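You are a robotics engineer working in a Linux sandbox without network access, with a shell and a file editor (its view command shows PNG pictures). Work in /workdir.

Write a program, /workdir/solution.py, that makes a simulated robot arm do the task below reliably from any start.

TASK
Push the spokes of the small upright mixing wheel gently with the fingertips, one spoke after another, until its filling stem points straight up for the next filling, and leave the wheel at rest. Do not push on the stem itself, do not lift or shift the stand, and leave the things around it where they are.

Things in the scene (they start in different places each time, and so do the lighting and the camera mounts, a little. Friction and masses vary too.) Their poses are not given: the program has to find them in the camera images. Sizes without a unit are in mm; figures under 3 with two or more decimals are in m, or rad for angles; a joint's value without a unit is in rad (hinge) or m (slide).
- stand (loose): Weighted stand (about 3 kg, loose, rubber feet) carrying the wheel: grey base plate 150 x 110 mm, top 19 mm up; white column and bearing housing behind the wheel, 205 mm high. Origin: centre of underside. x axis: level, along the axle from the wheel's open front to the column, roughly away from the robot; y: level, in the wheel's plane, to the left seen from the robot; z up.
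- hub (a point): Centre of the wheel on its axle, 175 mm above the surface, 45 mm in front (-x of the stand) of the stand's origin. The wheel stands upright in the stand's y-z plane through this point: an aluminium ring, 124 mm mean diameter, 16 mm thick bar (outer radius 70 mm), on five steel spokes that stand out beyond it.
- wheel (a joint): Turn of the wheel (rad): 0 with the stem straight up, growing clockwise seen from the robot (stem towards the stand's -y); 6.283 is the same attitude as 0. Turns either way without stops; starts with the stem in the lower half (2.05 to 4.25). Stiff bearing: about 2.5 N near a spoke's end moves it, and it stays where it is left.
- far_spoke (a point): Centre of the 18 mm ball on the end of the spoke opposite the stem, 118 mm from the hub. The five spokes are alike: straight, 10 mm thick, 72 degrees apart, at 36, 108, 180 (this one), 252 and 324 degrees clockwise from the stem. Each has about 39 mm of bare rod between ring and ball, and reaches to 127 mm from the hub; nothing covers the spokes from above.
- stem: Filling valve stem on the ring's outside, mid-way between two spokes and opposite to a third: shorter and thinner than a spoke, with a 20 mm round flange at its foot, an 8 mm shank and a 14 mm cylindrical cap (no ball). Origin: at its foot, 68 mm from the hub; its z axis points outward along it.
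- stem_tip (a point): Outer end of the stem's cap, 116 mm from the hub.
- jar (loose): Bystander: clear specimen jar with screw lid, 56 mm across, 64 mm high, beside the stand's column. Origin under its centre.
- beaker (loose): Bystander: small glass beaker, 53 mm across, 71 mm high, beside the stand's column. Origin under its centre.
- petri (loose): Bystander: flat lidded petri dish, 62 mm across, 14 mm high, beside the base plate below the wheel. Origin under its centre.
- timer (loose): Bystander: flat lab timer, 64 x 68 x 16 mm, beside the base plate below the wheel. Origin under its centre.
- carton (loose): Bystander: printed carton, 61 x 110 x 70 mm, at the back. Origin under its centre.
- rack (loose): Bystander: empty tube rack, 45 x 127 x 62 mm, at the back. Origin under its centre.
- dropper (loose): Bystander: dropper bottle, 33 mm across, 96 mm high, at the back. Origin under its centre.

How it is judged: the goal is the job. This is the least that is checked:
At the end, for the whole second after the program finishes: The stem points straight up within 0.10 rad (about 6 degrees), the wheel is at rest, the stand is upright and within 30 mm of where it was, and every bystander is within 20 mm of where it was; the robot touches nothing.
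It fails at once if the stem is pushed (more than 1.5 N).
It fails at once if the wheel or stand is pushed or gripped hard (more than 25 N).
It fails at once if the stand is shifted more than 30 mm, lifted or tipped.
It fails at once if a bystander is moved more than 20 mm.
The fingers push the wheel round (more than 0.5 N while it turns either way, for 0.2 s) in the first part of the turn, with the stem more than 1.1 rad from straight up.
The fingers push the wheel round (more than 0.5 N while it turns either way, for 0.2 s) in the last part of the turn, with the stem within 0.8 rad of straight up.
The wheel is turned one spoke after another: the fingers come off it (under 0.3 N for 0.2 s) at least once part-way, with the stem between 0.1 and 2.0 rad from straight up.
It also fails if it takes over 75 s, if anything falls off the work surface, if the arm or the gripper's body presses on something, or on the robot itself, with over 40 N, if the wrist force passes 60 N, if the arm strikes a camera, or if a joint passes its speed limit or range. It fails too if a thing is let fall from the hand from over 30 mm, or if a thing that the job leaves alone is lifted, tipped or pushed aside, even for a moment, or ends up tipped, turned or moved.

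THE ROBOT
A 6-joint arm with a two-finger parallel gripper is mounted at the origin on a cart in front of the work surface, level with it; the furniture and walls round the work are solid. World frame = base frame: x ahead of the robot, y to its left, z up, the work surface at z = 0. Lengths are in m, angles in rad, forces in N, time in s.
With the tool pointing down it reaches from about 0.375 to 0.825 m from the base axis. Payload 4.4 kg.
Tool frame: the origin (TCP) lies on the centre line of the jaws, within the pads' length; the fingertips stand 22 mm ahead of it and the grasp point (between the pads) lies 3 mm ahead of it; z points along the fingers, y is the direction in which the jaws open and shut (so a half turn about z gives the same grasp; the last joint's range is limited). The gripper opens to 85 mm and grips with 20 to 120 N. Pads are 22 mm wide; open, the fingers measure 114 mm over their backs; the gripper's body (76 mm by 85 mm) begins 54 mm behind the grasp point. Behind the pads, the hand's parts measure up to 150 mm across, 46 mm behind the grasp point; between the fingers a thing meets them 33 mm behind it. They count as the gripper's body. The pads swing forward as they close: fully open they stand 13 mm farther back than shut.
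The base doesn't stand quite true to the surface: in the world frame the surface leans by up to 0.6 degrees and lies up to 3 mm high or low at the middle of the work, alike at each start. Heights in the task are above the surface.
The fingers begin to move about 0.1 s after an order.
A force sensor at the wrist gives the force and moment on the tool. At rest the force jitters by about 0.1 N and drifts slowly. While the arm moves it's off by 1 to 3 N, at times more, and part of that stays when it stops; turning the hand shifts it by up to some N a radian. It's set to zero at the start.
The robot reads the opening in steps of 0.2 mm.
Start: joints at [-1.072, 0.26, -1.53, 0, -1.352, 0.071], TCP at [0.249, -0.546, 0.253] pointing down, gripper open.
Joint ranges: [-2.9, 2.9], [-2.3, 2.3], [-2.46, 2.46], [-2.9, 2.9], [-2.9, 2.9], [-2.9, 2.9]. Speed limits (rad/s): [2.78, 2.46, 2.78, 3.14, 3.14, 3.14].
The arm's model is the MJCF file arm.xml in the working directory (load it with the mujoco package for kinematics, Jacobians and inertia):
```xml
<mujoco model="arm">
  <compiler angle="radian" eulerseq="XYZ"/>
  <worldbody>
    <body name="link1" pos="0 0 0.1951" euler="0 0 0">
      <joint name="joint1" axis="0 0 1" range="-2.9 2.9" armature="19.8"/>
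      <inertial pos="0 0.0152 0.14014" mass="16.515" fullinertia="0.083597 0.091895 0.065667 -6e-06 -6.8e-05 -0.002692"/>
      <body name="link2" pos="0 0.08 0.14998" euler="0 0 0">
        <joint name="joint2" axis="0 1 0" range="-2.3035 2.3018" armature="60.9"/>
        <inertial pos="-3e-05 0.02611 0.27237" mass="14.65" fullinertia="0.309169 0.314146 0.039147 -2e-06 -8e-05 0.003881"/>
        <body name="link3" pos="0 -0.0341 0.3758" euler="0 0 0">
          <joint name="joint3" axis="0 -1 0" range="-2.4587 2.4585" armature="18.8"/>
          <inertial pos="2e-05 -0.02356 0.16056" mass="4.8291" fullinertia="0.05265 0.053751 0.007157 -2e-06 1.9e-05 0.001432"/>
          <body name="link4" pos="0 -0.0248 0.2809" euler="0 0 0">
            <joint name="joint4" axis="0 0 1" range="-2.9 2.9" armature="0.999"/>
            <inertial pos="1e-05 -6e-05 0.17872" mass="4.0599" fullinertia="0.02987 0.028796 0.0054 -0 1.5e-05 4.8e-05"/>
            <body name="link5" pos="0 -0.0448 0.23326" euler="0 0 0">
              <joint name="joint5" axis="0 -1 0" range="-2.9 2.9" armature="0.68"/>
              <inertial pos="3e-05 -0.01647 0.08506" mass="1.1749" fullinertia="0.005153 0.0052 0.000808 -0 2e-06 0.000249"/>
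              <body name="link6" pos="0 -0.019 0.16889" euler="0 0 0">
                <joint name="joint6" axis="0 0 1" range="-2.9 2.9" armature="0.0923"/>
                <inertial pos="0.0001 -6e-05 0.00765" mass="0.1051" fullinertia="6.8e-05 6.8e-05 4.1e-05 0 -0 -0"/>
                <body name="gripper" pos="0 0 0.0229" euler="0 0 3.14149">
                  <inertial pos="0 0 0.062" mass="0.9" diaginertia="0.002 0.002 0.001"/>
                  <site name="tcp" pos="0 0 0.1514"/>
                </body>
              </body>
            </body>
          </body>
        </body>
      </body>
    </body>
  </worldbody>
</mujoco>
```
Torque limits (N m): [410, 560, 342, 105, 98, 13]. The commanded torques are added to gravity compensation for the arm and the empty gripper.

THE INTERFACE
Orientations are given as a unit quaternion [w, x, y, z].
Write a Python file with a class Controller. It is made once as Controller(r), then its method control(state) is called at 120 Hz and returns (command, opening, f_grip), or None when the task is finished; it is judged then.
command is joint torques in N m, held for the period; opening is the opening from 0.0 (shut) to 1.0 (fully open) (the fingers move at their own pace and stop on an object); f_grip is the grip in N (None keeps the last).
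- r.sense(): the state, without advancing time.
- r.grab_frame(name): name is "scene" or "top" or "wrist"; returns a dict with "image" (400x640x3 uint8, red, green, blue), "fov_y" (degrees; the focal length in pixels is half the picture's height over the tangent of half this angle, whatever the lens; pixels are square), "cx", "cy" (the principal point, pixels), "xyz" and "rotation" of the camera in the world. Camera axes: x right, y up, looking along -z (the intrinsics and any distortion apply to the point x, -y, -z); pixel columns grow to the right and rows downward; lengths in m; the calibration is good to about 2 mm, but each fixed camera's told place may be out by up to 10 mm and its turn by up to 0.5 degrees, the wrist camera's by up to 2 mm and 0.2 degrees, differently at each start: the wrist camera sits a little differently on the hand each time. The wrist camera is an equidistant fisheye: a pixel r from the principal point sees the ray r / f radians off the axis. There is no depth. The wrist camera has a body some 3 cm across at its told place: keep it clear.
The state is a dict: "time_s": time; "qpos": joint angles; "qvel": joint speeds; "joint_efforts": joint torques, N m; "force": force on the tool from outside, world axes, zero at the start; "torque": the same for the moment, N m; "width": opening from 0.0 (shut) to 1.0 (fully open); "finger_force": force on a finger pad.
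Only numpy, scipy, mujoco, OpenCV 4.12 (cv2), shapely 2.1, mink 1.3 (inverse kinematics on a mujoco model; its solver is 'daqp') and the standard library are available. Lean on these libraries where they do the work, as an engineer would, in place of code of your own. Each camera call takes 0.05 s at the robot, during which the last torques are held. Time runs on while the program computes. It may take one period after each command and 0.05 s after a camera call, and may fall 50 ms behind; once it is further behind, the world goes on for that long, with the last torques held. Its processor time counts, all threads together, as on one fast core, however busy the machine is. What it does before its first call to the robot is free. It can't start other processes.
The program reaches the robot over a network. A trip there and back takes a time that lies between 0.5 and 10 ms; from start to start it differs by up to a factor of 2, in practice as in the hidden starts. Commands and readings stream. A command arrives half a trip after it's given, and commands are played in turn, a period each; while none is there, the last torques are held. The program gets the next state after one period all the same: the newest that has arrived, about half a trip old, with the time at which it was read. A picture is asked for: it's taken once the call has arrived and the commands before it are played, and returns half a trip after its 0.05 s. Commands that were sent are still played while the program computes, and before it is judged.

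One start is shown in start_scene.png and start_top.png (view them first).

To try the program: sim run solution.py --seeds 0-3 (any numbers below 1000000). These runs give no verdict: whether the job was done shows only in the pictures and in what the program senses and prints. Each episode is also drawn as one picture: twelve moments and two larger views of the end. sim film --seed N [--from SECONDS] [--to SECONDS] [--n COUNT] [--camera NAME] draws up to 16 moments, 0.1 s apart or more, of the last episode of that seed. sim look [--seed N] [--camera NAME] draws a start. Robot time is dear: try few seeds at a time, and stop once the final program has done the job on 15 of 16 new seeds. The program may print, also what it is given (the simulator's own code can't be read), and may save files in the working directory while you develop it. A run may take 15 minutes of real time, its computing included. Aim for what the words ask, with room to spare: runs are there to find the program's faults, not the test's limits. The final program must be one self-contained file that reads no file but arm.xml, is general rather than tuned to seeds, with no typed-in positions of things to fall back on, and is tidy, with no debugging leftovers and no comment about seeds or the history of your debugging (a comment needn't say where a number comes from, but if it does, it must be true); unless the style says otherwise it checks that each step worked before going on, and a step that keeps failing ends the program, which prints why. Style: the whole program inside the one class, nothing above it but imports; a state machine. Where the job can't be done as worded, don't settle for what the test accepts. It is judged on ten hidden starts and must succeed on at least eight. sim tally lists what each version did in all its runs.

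```bash
cd /workdir; ls -la; sim --help; nproc; python -c "import sys;print(sys.version)"
```

View /workdir/start_scene.png

View /workdir/start_top.png

```text
total 640
drwxr-xr-x  3 agent agent   4096 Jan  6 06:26 .
drwxr-xr-x 23 root  root    4096 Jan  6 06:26 ..
-rw-r--r--  1 agent agent   2074 Jan  1  1970 arm.xml
drwxr-xr-x  2 agent agent   4096 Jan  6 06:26 pics
-rw-r--r--  1 agent agent 359724 Jan  1  1970 start_scene.png
-rw-r--r--  1 agent agent 276782 Jan  1  1970 start_top.png
usage: sim [-h] {run,look,film,tally} ...

positional arguments:
  {run,look,film,tally}

options:
  -h, --help            show this help message and exit
4
3.13.15 (main, Aug  5 2026, 12:25:43) [GCC 15.3.0]
```

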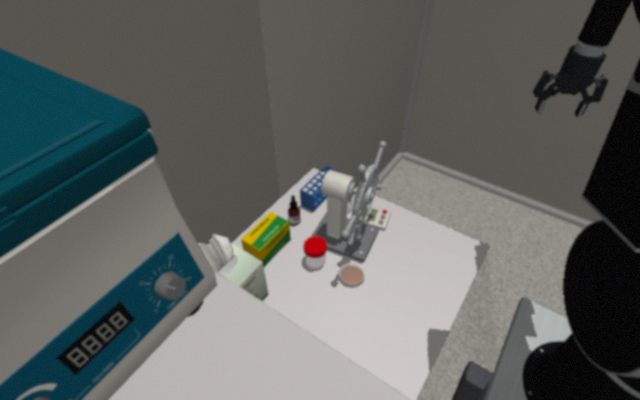

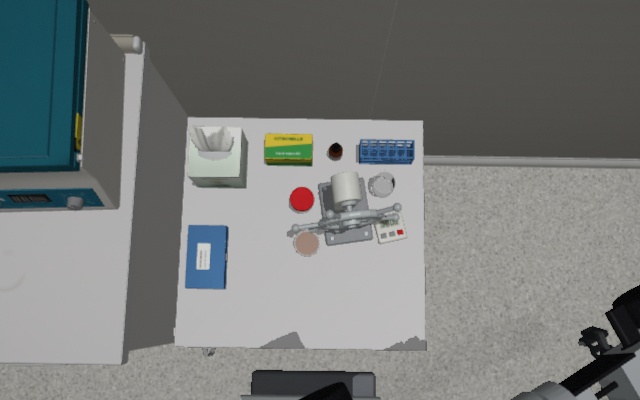

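```bash
cd /workdir; for c in run look film tally; do sim $c --help; done; ls pics; sim look --seed 1; sim look --seed 2 --camera top; sim look --seed 2 --camera wrist; ls pics
```

```text
usage: sim run [-h] [--seeds SEEDS] [--film] program

positional arguments:
  program

options:
  -h, --help     show this help message and exit
  --seeds SEEDS
  --film
usage: sim look [-h] [--seed SEED] [--camera CAMERA]

options:
  -h, --help       show this help message and exit
  --seed SEED
  --camera CAMERA
usage: sim film [-h] [--seed SEED] [--from START] [--to STOP] [--n N]
                [--camera CAMERA]

options:
  -h, --help       show this help message and exit
  --seed SEED
  --from START
  --to STOP
  --n N
  --camera CAMERA
usage: sim tally [-h] [program]

positional arguments:
  program

options:
  -h, --help  show this help message and exit
picture: /workdir/pics/look_1.png
picture: /workdir/pics/look_2.png
picture: /workdir/pics/look_3.png
look_1.png
look_2.png
look_3.png
```

View /workdir/pics/look_1.png

View /workdir/pics/look_2.png

View /workdir/pics/look_3.png

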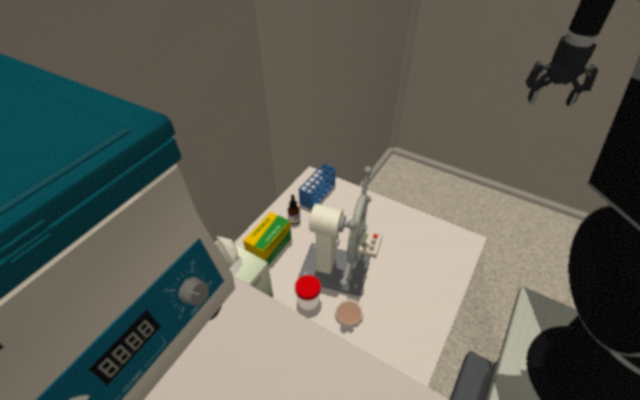

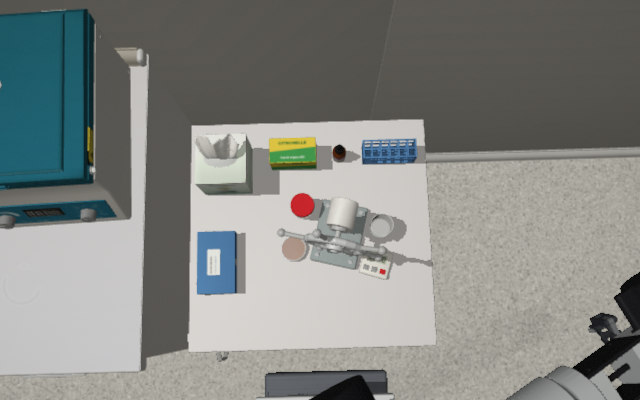

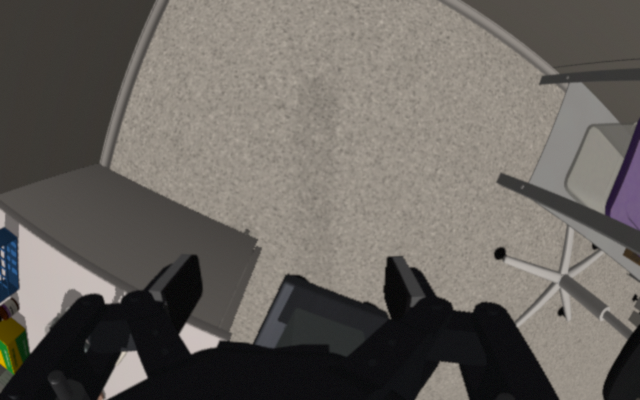

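```bash
cd /workdir; mkdir -p dev; cat > dev/probe0.py <<'E'
import numpy as np, pickle, time, os
class Controller:
    def __init__(s,r):
        s.r=r
        st=r.sense(); print(st)
        fr={n:r.grab_frame(n) for n in ("scene","top","wrist")}
        for n,f in fr.items(): print(n,{k:v for k,v in f.items() if k!='image'})
        k=len([x for x in os.listdir('dev') if x.startswith('p0_')])
        pickle.dump((st,fr),open(f'dev/p0_{k}.pkl','wb'))
    def control(s,st):
        return None
E
sim run dev/probe0.py --seeds 0; ls dev pics
```

```text
seed 0: ran (1.45 s)
  peaks (forces smoothed over 0.04 s; joint_speed as a share of its limit): {'wrist_N': 0.02, 'joint_speed': 0.0}
  printed:
    {'time_s': 0.0, 'qpos': array([-1.07179985e+00,  2.60504257e-01, -1.53044631e+00,  7.80541081e-05,
           -1.35170077e+00,  7.12959106e-02]), 'qvel': array([ 5.34247733e-04, -3.08899234e-04, -1.07891686e-03, -4.47796925e-04,
           -8.90716319e-04, -3.49959491e-05]), 'joint_efforts': array([-1.66199106e-01, -5.61513262e+01,  3.60491687e+01, -1.32667477e+00,
            1.05059201e-02,  5.80594812e-03]), 'force': array([0., 0., 0.]), 'torque': array([-2.89823793e-05, -4.07791336e-04,  2.46677220e-04]), 'finger_force': 0.0, 'width': 1.0010538641686182}
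    scene {'fov_y': 54.75592420430093, 'cx': 320.0795673984016, 'cy': 199.87394981364406, 'xyz': array([0.27558945, 0.47925543, 0.77188318]), 'rotation': array([-0.21927225, -0.09982548,  0.36602474,  0.89887732])}
    top {'fov_y': 35.43996716204293, 'cx': 325.2322503963668, 'cy': 199.19922800264789, 'xyz': array([ 0.34538808, -0.00665601,  1.47082798]), 'rotation': array([-0.70365645, -0.06880067,  0.06659641,  0.70405894])}
    wrist {'fov_y': 63.15252547035035, 'cx': 317.88288782080485, 'cy': 203.26655021344007, 'xyz': array([ 0.26511272, -0.61294764,  0.37338732]), 'rotation': array([-0.21106039,  0.02905076, -0.13304629,  0.96794021])}
1 run
dev:
p0_0.pkl
probe0.py

pics:
look_1.png
look_2.png
look_3.png
```

```bash
cd /workdir; cat > dev/a.py <<'E'
import pickle,numpy as np,mujoco,cv2
from scipy.spatial.transform import Rotation as R
np.set_printoptions(precision=4,suppress=True)
st,fr=pickle.load(open('dev/p0_0.pkl','rb'))
m=mujoco.MjModel.from_xml_path('arm.xml');d=mujoco.MjData(m);d.qpos[:]=st['qpos'];mujoco.mj_forward(m,d)
p=d.site_xpos[0];Rt=d.site_xmat[0].reshape(3,3);print(p,Rt)
w=fr['wrist'];Rc=R.from_quat(w['rotation'],scalar_first=True).as_matrix()
print(Rt.T@(w['xyz']-p));print(Rt.T@Rc)
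t=fr['top'];Rc=R.from_quat(t['rotation'],scalar_first=True).as_matrix();f=200/np.tan(np.radians(t['fov_y'])/2);print(f)
def bp(u,v,z):
    r=Rc@np.array([(u-t['cx'])/f,-(v-t['cy'])/f,-1]);return t['xyz']+r*(z-t['xyz'][2])/r[2]
for uv in [(188,118),(423,121),(426,350),(175,346)]:print(bp(*uv,0))
print('hub',bp(348,218,.175))
for z in (.2,.3,.4): print(bp(145,42,z),bp(123,362,z))
cv2.imwrite('dev/t.png',cv2.resize(t['image'][100:300,220:480,::-1],None,fx=4,fy=4,interpolation=cv2.INTER_CUBIC))
E
python dev/a.py
```

View /workdir/dev/t.png

```text
[ 0.2488 -0.5457  0.2527] [[ 0.4149 -0.9099 -0.0004]
 [-0.9099 -0.4149  0.001 ]
 [-0.0011 -0.     -1.    ]]
[ 0.0679  0.0131 -0.1207]
[[ 0.0016  0.9632  0.2688]
 [ 1.     -0.0015 -0.0005]
 [-0.0001  0.2688 -0.9632]]
625.929005966907
[0.8345 0.3351 0.    ]
[ 0.8261 -0.2419  0.    ]
[ 0.2797 -0.2323  0.    ]
[0.2886 0.3422 0.    ]
hub [ 0.5568 -0.0504  0.175 ]
[0.941  0.3895 0.2   ] [0.2657 0.3959 0.2   ]
[0.8941 0.3583 0.3   ] [0.2719 0.3643 0.3   ]
[0.8473 0.3271 0.4   ] [0.2782 0.3326 0.4   ]
```

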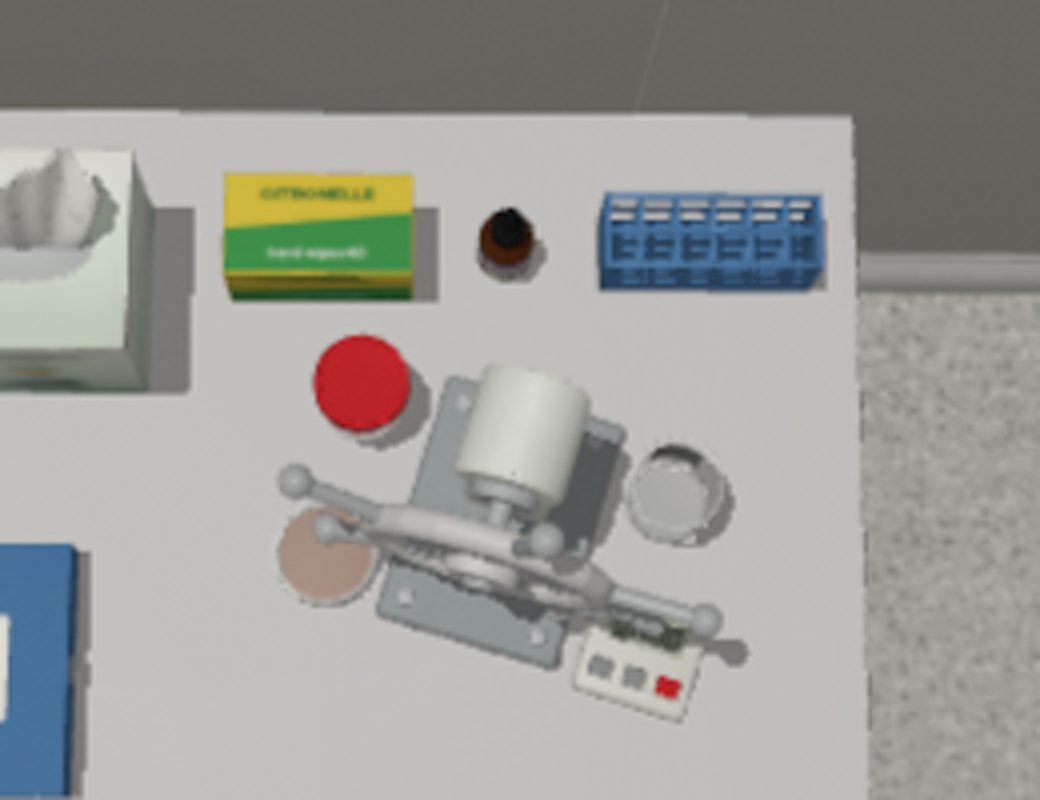

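```bash
cd /workdir; for s in $(seq 10 25); do f=$(sim look --seed $s --camera top | awk '{print $2}'); cp $f dev/top_$s.png; done
python - <<'E'
import cv2,numpy as np
ims=[cv2.resize(cv2.imread(f'dev/top_{s}.png')[110:330,200:460],None,fx=1.5,fy=1.5,interpolation=cv2.INTER_CUBIC) for s in range(10,26)]
cv2.imwrite('dev/t.png',np.vstack([np.hstack(ims[i*4:i*4+4]) for i in range(4)]))
E
```

View /workdir/dev/t.png

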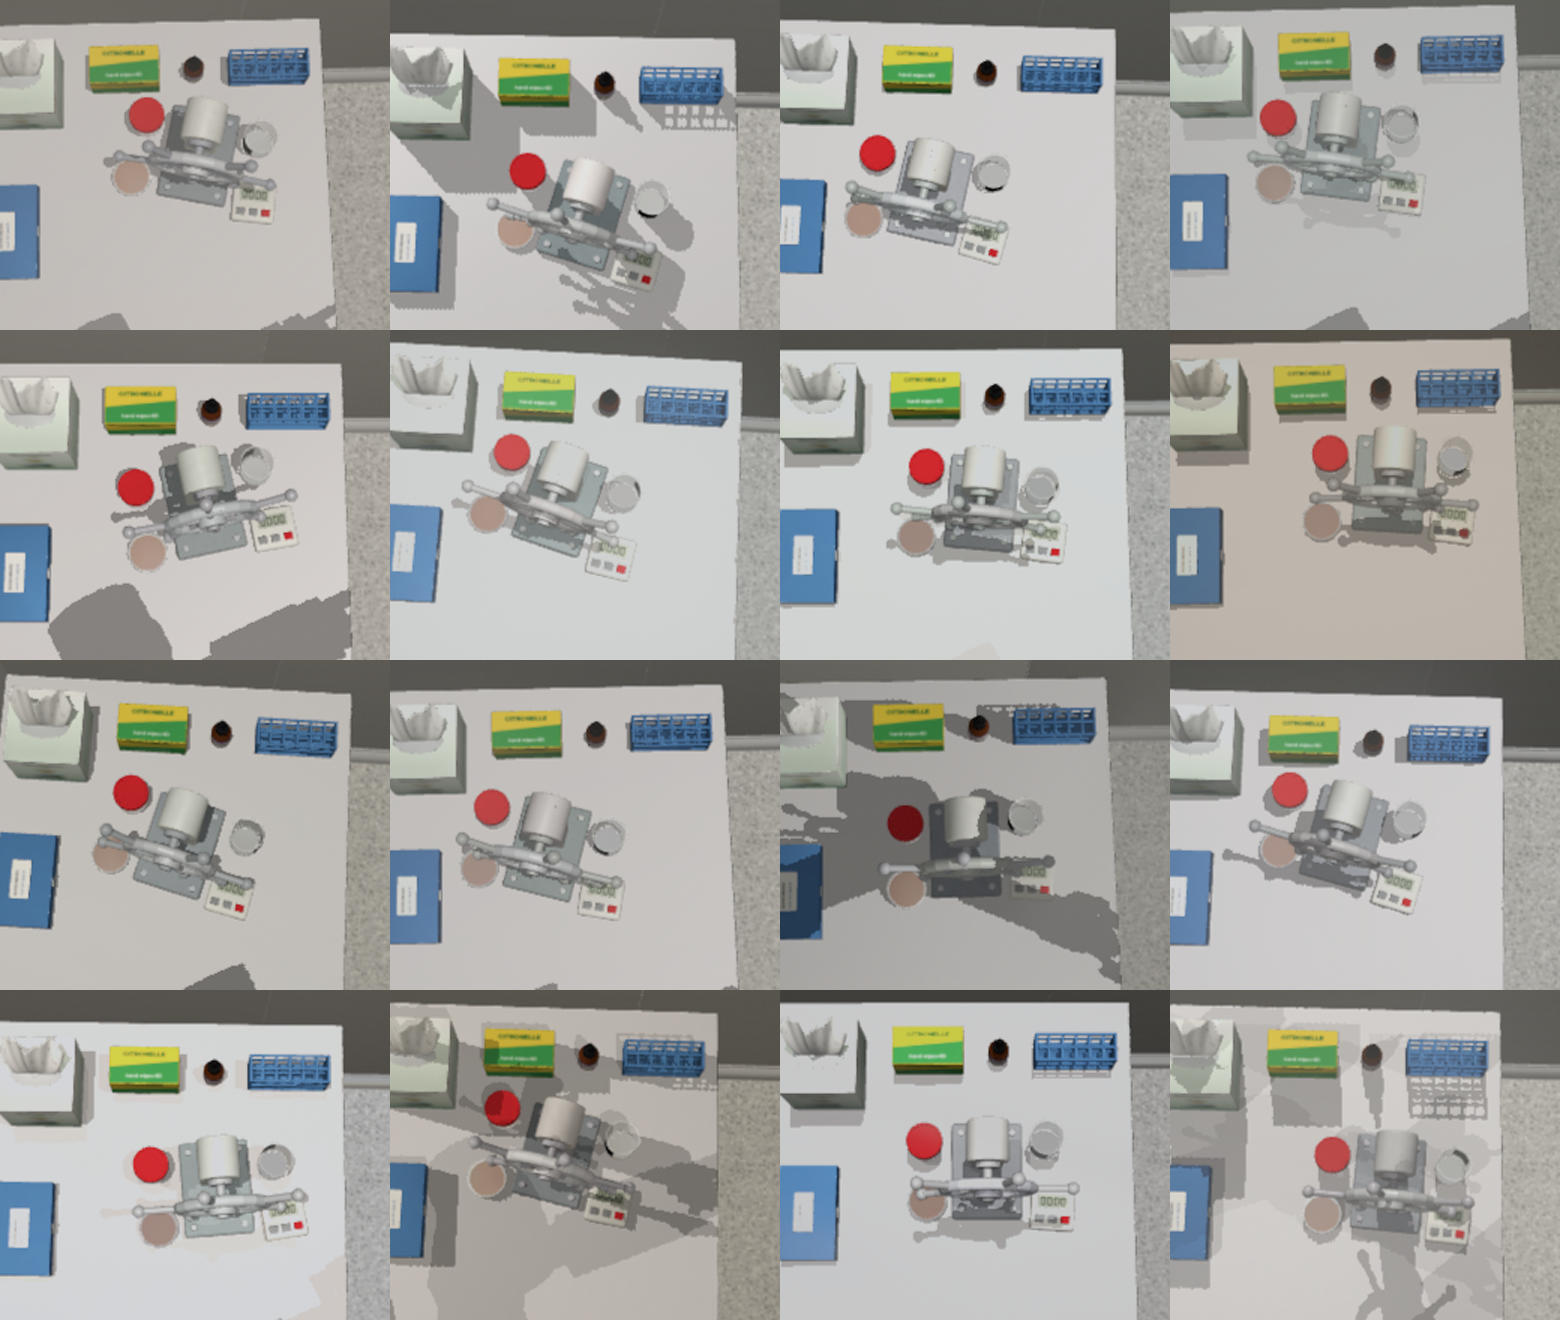

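```bash
cd /workdir; cat > dev/coarse.py <<'E'
import pickle,numpy as np,cv2,time
from scipy.spatial.transform import Rotation as R
st,fr=pickle.load(open('dev/p0_0.pkl','rb'))
def project(f,P):
    Rc=R.from_quat(f['rotation'],scalar_first=True).as_matrix()*[1,-1,-1]
    c=(P-f['xyz'])@Rc;fo=200/np.tan(np.radians(f['fov_y'])/2)
    return c[...,:2]/c[...,2:]*fo+[f['cx'],f['cy']]
def coarse(f):
    cell=.002
    xs=np.arange(.25,.95,cell);ys=np.arange(-.5,.5,cell)
    X,Y=np.meshgrid(xs,ys)
    g=np.log(cv2.cvtColor(f['image'],cv2.COLOR_RGB2GRAY).astype(np.float32)+10)
    def rect(x0,x1,y): return [((x0,-y),(x1,-y)),((x0,y),(x1,y)),((x0,-y),(x0,y)),((x1,-y),(x1,y))]
    layers={.019:[((-.075,-.055),(-.075,.055)),((-.075,-.055),(.075,-.055)),((-.075,.055),(.075,.055)),((.075,-.055),(.075,-.035)),((.075,.055),(.075,.035))],
      .185:rect(-.012,.042,.029),
      .175:[((-.045+d,s*.07),(-.045+d,s*.11)) for d in(-.005,.005) for s in(-1,1)]}
    fields={}
    for z in layers:
        uv=project(f,np.dstack([X,Y,np.full_like(X,z)])).astype(np.float32)
        im=cv2.GaussianBlur(cv2.remap(g,uv,None,cv2.INTER_LINEAR,borderMode=cv2.BORDER_REPLICATE),(0,0),.7)
        G=(cv2.Sobel(im,-1,1,0)+1j*cv2.Sobel(im,-1,0,1))/8
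        F=G*G/(abs(G)**2+.015**2)
        fields[z]=[cv2.GaussianBlur(np.float32(a),(0,0),.8) for a in (F.real,F.imag)]
    S=[];yaws=np.arange(-.7,.71,.05);H=65
    for yaw in yaws:
        s=0;n=0
        for z,segs in layers.items():
            K=np.zeros((2*H+1,2*H+1),complex)
            for a,b in segs:
                a,b=complex(*a)*np.exp(1j*yaw)/cell,complex(*b)*np.exp(1j*yaw)/cell
                p=np.linspace(a,b,int(abs(b-a)));n+=len(p)
                np.add.at(K,(np.rint(p.imag).astype(int)+H,np.rint(p.real).astype(int)+H),-((b-a)/abs(b-a))**2)
            s=s+cv2.filter2D(fields[z][0],-1,np.float32(K.real))+cv2.filter2D(fields[z][1],-1,np.float32(K.imag))
        S.append(s/n)
    S=np.array(S);k,i,j=np.unravel_index(S.argmax(),S.shape)
    B=S.max(0);B[np.hypot(X-X[i,j],Y-Y[i,j])<.03]=0
    return xs[j],ys[i],yaws[k],S.max(),B.max(),layers
out=[]
for s in range(10,26):
    f=dict(fr['top']);f['image']=cv2.imread(f'dev/top_{s}.png')[...,::-1].copy()
    t=time.time();x,y,yaw,a,b,L=coarse(f);print(s,np.round([x,y,yaw,a,b,time.time()-t],3))
    im=cv2.resize(f['image'][110:330,200:460,::-1],None,fx=1.5,fy=1.5)
    for z,segs in L.items():
        for sg in segs:
            P=R.from_euler('z',yaw).apply([[*p,z] for p in sg])+[x,y,0];u=((project(f,P)-[200,110])*1.5).astype(int)
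            cv2.line(im,tuple(u[0]),tuple(u[1]),(0,0,255),1)
    out.append(im)
cv2.imwrite('dev/t.png',np.vstack([np.hstack(out[i*4:i*4+4]) for i in range(4)]))
print(coarse(fr['top'])[:5])
E
python dev/coarse.py
cat > dev/ik.py <<'E'
import numpy as np,mujoco,mink,time
from scipy.spatial.transform import Rotation as R
np.set_printoptions(precision=2,suppress=True,linewidth=200)
m=mujoco.MjModel.from_xml_path('arm.xml');cfg=mink.Configuration(m);task=mink.FrameTask('tcp','site',1.,.3,lm_damping=1e-3)
lim=[mink.ConfigurationLimit(m)]
def ik(p,Rm,q):
    cfg.update(q);task.set_target(mink.SE3.from_rotation_and_translation(mink.SO3.from_matrix(Rm),p))
    for i in range(60):
        cfg.integrate_inplace(mink.solve_ik(cfg,[task],1.,'daqp',1e-4,limits=lim),1.)
        e=np.linalg.norm(task.compute_error(cfg))
        if e<1e-5:break
    return cfg.q.copy(),e
mp=np.array([.0679,.0131,-.1207]);mR=R.from_matrix([[.0016,.9632,.2688],[1,-.0015,-.0005],[-.0001,.2688,-.9632]]).as_matrix()
for hub in ([.48,0,.175],[.53,-.06,.175],[.53,.06,.175],[.62,0,.175]):
  hub=np.array(hub)
  for az,roll in((.4,.4),(.4,-.4),(0,.5),(0,-.5),(-.4,.4),(-.4,-.4)):
    el=np.radians(48);a=np.arctan2(hub[1],hub[0])+az
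    back=np.array([-np.cos(el)*np.cos(a),-np.cos(el)*np.sin(a),np.sin(el)])
    x=np.array([-np.sin(a),np.cos(a),0]);Rc=np.c_[x,np.cross(back,x),back]@R.from_euler('ZX',[roll,-.12]).as_matrix()
    Rt=Rc@mR.T;p=hub+.32*back-Rt@mp
    t=time.time();q,e=ik(p,Rt,np.array([0,-.1,-1.9,0,-.8,2.5]))
    q2,e2=ik(p,Rt,np.array([0,-.1,-1.9,0,-.8,-2.5]))
    print(hub,az,roll,p,q,round(e,4),q2,round(e2,4))
E
python dev/ik.py
```

View /workdir/dev/t.png

```text
10 [0.594 0.394 0.    0.4   0.381 4.931]
11 [ 0.502 -0.01  -0.3    0.415  0.389  4.696]
12 [ 0.542  0.056 -0.25   0.408  0.398  4.698]
13 [ 0.602  0.026 -0.1    0.389  0.362  4.73 ]
14 [ 0.562 -0.024  0.2    0.425  0.35   4.749]
15 [ 0.568  0.026 -0.35   0.373  0.343  4.926]
16 [ 0.568 -0.022 -0.1    0.403  0.392  4.877]
17 [0.604 0.38  0.    0.39  0.39  5.033]
18 [ 0.548  0.01  -0.3    0.459  0.416  5.002]
19 [0.592 0.376 0.    0.399 0.398 4.986]
20 [5.420e-01 4.000e-03 5.000e-02 5.380e-01 3.340e-01 4.888e+00]
21 [ 0.592  0.388 -0.05   0.383  0.346  4.875]
22 [ 0.532 -0.044  0.1    0.476  0.386  4.876]
23 [ 0.622  0.396 -0.05   0.388  0.384  4.941]
24 [ 0.554 -0.03   0.     0.463  0.388  4.978]
25 [ 0.534 -0.05  -0.1    0.385  0.368  4.842]
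(np.float64(0.5540000000000003), np.float64(-0.0479999999999996), np.float64(-0.2999999999999996), np.float32(0.41128007), np.float32(0.3841895))
[0.48 0.   0.17] 0.4 0.4 [ 0.39 -0.03  0.35] [-0.21 -0.88 -2.32  0.29 -1.18  2.12] 0.0 [ 0.66 -0.97 -2.46 -0.52 -1.25 -2.9 ] 0.3743
[0.48 0.   0.17] 0.4 -0.4 [ 0.4  -0.07  0.34] [-0.48 -0.67 -2.21  0.51 -1.29  2.58] 0.0 [ 0.08 -0.92 -2.38 -0.01 -1.12 -2.9 ] 0.2754
[0.48 0.   0.17] 0 0.5 [0.39 0.01 0.35] [ 0.24 -0.98 -2.41 -0.17 -1.14  2.9 ] 0.061 [ 0.57 -0.96 -2.46 -0.48 -1.22 -2.9 ] 0.0917
[0.48 0.   0.17] 0 -0.5 [ 0.38 -0.03  0.34] [-0.54 -0.93 -2.38  0.54 -1.25  2.9 ] 0.1743 [-0.09 -1.   -2.41  0.14 -1.15 -2.78] 0.0
[0.48 0.   0.17] -0.4 0.4 [0.4  0.04 0.35] [-0.01 -0.89 -2.34  0.07 -1.13  2.9 ] 0.3692 [ 0.65 -0.73 -2.35 -0.56 -1.3  -2.37] 0.0
[0.48 0.   0.17] -0.4 -0.4 [0.38 0.01 0.34] [-0.69 -1.06 -2.46  0.64 -1.3   2.9 ] 0.4426 [ 0.51 -0.97 -2.46 -0.44 -1.24 -1.8 ] 0.0
[ 0.53 -0.06  0.17] 0.4 0.4 [ 0.44 -0.08  0.35] [-0.28 -0.69 -2.23  0.29 -1.08  2.13] 0.0 [ 0.42 -0.82 -2.46 -0.57 -1.02 -2.9 ] 0.4022
[ 0.53 -0.06  0.17] 0.4 -0.4 [ 0.45 -0.12  0.34] [-0.51 -0.52 -2.12  0.49 -1.19  2.62] 0.0 [-0.05 -0.72 -2.28 -0.02 -1.01 -2.9 ] 0.2879
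[ 0.53 -0.06  0.17] 0 0.5 [ 0.44 -0.04  0.35] [ 0.1  -0.78 -2.33 -0.17 -1.03  2.9 ] 0.0507 [ 0.38 -0.79 -2.41 -0.5  -1.07 -2.9 ] 0.1147
[ 0.53 -0.06  0.17] 0 -0.5 [ 0.43 -0.08  0.34] [-0.57 -0.74 -2.31  0.55 -1.11  2.9 ] 0.1957 [-0.19 -0.8  -2.32  0.13 -1.03 -2.77] 0.0
[ 0.53 -0.06  0.17] -0.4 0.4 [ 0.45 -0.01  0.35] [-0.1  -0.7  -2.25  0.06 -1.03  2.9 ] 0.3763 [ 0.43 -0.57 -2.26 -0.55 -1.19 -2.43] 0.0
[ 0.53 -0.06  0.17] -0.4 -0.4 [ 0.43 -0.04  0.34] [-0.64 -0.87 -2.43  0.66 -1.06  2.9 ] 0.4769 [ 0.29 -0.77 -2.37 -0.42 -1.1  -1.85] 0.0
[0.53 0.06 0.17] 0.4 0.4 [0.45 0.02 0.35] [-0.05 -0.69 -2.23  0.29 -1.08  2.13] 0.0 [ 0.65 -0.82 -2.46 -0.57 -1.02 -2.9 ] 0.4022
[0.53 0.06 0.17] 0.4 -0.4 [ 0.46 -0.02  0.34] [-0.29 -0.52 -2.12  0.49 -1.19  2.62] 0.0 [ 0.17 -0.72 -2.28 -0.02 -1.01 -2.9 ] 0.2879
[0.53 0.06 0.17] 0 0.5 [0.44 0.06 0.35] [ 0.33 -0.78 -2.33 -0.17 -1.03  2.9 ] 0.0507 [ 0.6  -0.79 -2.41 -0.5  -1.07 -2.9 ] 0.1147
[0.53 0.06 0.17] 0 -0.5 [0.43 0.01 0.34] [-0.34 -0.74 -2.31  0.55 -1.11  2.9 ] 0.1957 [ 0.04 -0.8  -2.32  0.13 -1.03 -2.77] 0.0
[0.53 0.06 0.17] -0.4 0.4 [0.45 0.09 0.35] [ 0.12 -0.7  -2.25  0.06 -1.03  2.9 ] 0.3763 [ 0.66 -0.57 -2.26 -0.55 -1.19 -2.43] 0.0
[0.53 0.06 0.17] -0.4 -0.4 [0.43 0.06 0.34] [-0.42 -0.87 -2.43  0.66 -1.06  2.9 ] 0.4769 [ 0.52 -0.77 -2.37 -0.42 -1.1  -1.85] 0.0
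[0.62 0.   0.17] 0.4 0.4 [ 0.53 -0.03  0.35] [-0.13 -0.42 -2.06  0.28 -0.97  2.14] 0.0 [ 0.36 -0.58 -2.43 -0.67 -0.68 -2.9 ] 0.4218
[0.62 0.   0.17] 0.4 -0.4 [ 0.54 -0.07  0.34] [-0.32 -0.28 -1.95  0.48 -1.09  2.66] 0.0 [ 0.04 -0.43 -2.11 -0.02 -0.9  -2.9 ] 0.3025
[0.62 0.   0.17] 0 0.5 [0.53 0.01 0.35] [ 0.18 -0.49 -2.16 -0.18 -0.89  2.9 ] 0.0374 [ 0.38 -0.5  -2.26 -0.53 -0.89 -2.9 ] 0.1399
[0.62 0.   0.17] 0 -0.5 [ 0.52 -0.03  0.34] [-0.35 -0.47 -2.16  0.57 -0.94  2.9 ] 0.2175 [-0.05 -0.51 -2.16  0.13 -0.9  -2.77] 0.0
[0.62 0.   0.17] -0.4 0.4 [0.54 0.04 0.35] [ 0.03 -0.42 -2.08  0.06 -0.92  2.9 ] 0.3826 [ 0.43 -0.32 -2.08 -0.54 -1.06 -2.49] 0.0
[0.62 0.   0.17] -0.4 -0.4 [0.52 0.01 0.34] [-0.35 -0.57 -2.32  0.7  -0.77  2.9 ] 0.4995 [ 0.3  -0.48 -2.2  -0.4  -0.95 -1.9 ] 0.0
```

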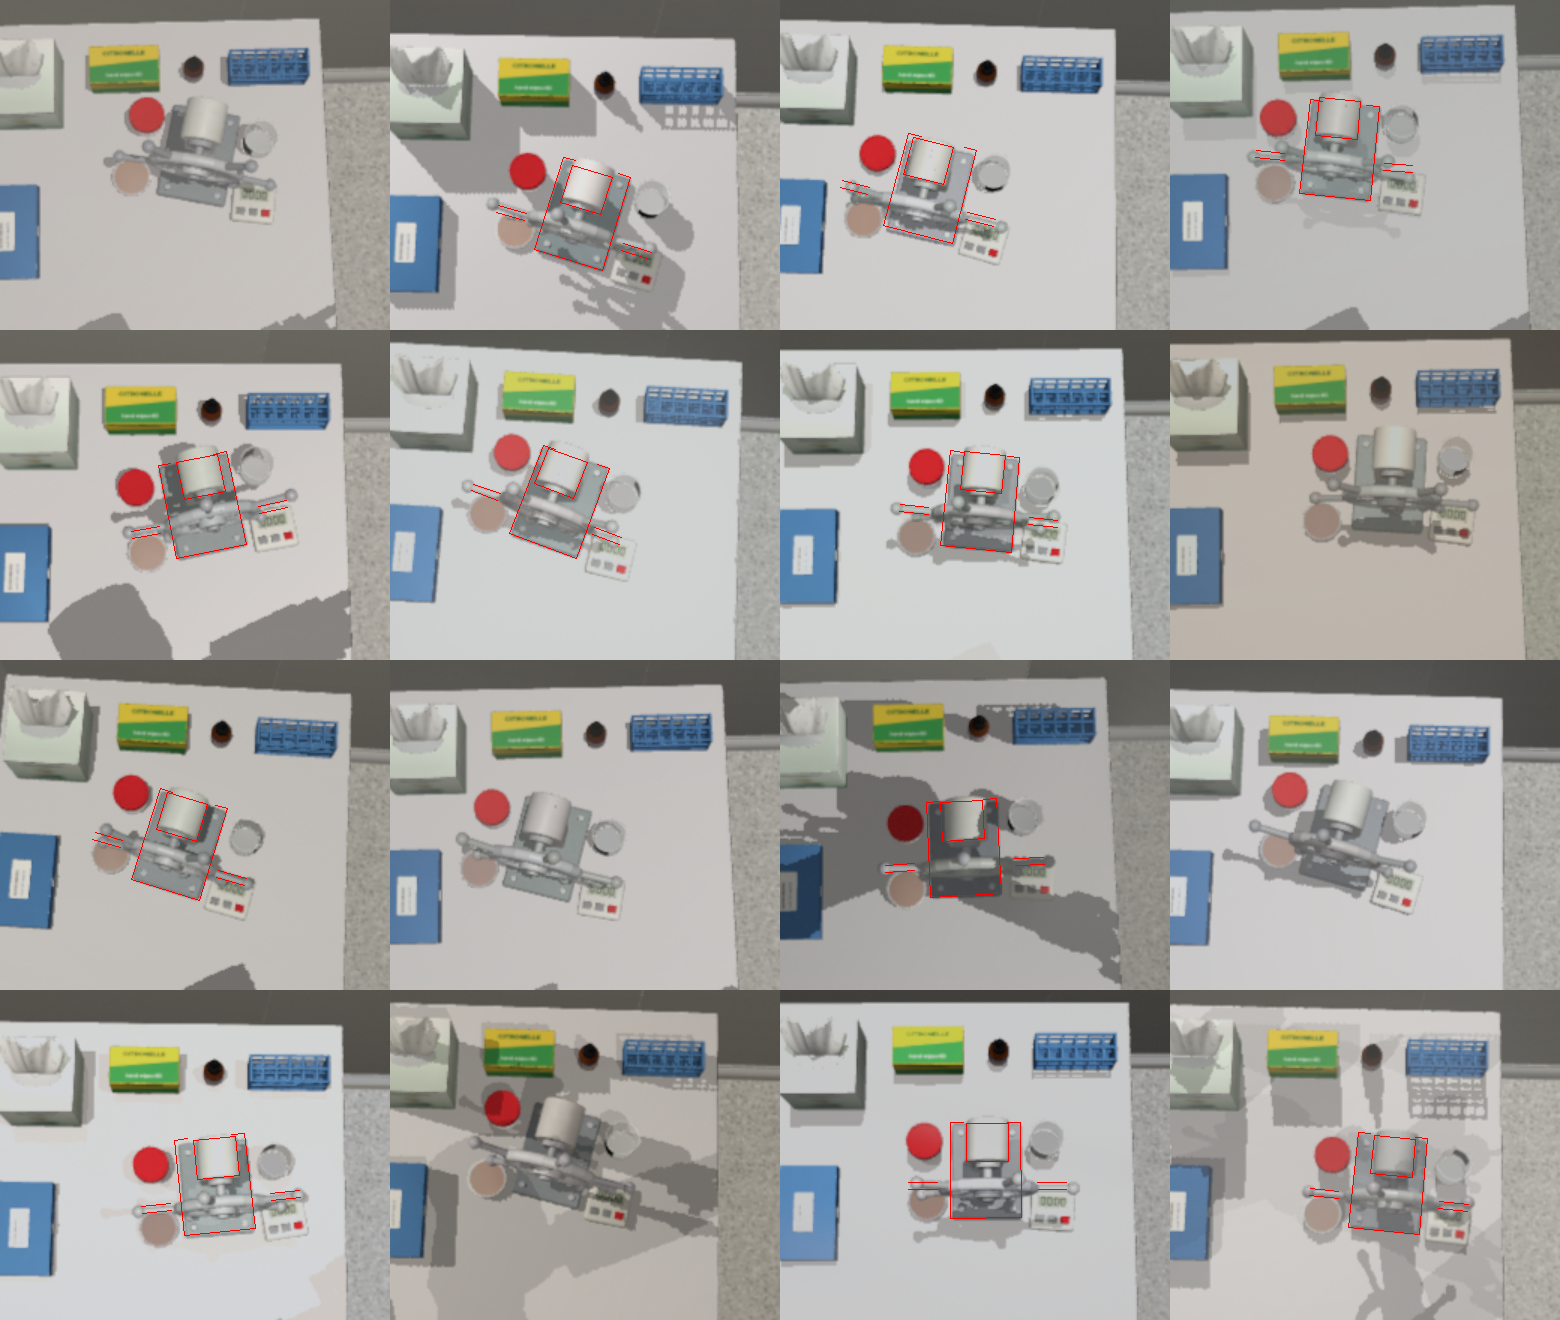

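```bash
cd /workdir; python - <<'E'
s=open('dev/coarse.py').read()
a=s.index('def coarse');b=s.index('out=[]')
new='''def coarse(f):
    cell=.003;H=45
    xs=np.arange(.375-H*cell,.825+H*cell,cell);ys=np.arange(-.45-H*cell,.45+H*cell,cell)
    X,Y=np.meshgrid(xs,ys)
    g=np.log(cv2.cvtColor(f['image'],cv2.COLOR_RGB2GRAY).astype(np.float32)+10)
    layers={.015:[((-.075,.055),(-.075,-.055)),((-.075,-.055),(.075,-.055)),((.075,.055),(-.075,.055)),((.075,-.055),(.075,-.035)),((.075,.035),(.075,.055))],
      .18:[((.035,-.029),(-.012,-.029)),((-.012,.029),(.035,.029)),((-.014,-.025),(-.014,.025))]}
    fields={}
    for z in layers:
        uv=project(f,np.dstack([X,Y,np.full_like(X,z)])).astype(np.float32)
        im=cv2.remap(g,uv,None,cv2.INTER_LINEAR,borderMode=cv2.BORDER_REPLICATE)
        G=(cv2.Sobel(im,-1,1,0)+1j*cv2.Sobel(im,-1,0,1))/8
        fields[z]=(G/np.hypot(abs(G),.03)).astype(np.complex64)
    S=[];yaws=np.arange(-.7,.71,.05);h,w=X.shape[0]-2*H,X.shape[1]-2*H
    for yaw in yaws:
        s=np.zeros((h,w),np.float32);n=0
        for z,segs in layers.items():
            for a,b in segs:
                a,b=complex(*a)*np.exp(1j*yaw)/cell,complex(*b)*np.exp(1j*yaw)/cell
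                nn=-1j*(b-a)/abs(b-a);D=fields[z].real*float(nn.real)+fields[z].imag*float(nn.imag)
                for p in np.linspace(a,b,int(abs(b-a)/2)):
                    i,j=round(p.imag)+H,round(p.real)+H;s+=D[i:i+h,j:j+w];n+=1
        S.append(s/n)
    S=np.array(S);k,i,j=np.unravel_index(S.argmax(),S.shape);X=X[H:-H,H:-H];Y=Y[H:-H,H:-H]
    B=S.max(0);B[np.hypot(X-X[i,j],Y-Y[i,j])<.03]=0
    return X[i,j],Y[i,j],yaws[k],S.max(),B.max(),layers
'''
open('dev/coarse.py','w').write(s[:a]+new+s[b:])
E
python dev/coarse.py
```

```text
10 [ 0.594 -0.018 -0.2    0.699  0.578  0.139]
11 [ 0.498 -0.009 -0.3    0.596  0.566  0.113]
12 [0.603 0.381 0.    0.585 0.584 0.114]
13 [ 0.603  0.027 -0.1    0.549  0.547  0.124]
14 [ 0.561 -0.024  0.25   0.655  0.526  0.12 ]
15 [ 0.57   0.027 -0.35   0.649  0.536  0.117]
16 [ 0.567 -0.024 -0.05   0.617  0.583  0.122]
17 [ 0.597 -0.051 -0.05   0.616  0.553  0.126]
18 [ 0.549  0.012 -0.3    0.703  0.617  0.124]
19 [ 0.543  0.048 -0.25   0.619  0.573  0.126]
20 [0.543 0.003 0.    0.756 0.648 0.113]
21 [ 0.567  0.39  -0.05   0.558  0.545  0.125]
22 [ 0.528 -0.045  0.05   0.676  0.586  0.118]
23 [ 0.579  0.03  -0.25   0.674  0.588  0.109]
24 [0.6   0.369 0.    0.611 0.591 0.112]
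25 [0.492 0.264 0.    0.646 0.624 0.112]
(np.float64(0.4680000000000002), np.float64(0.24300000000000077), np.float64(6.661338147750939e-16), np.float32(0.7733639), np.float32(0.7172717))
```

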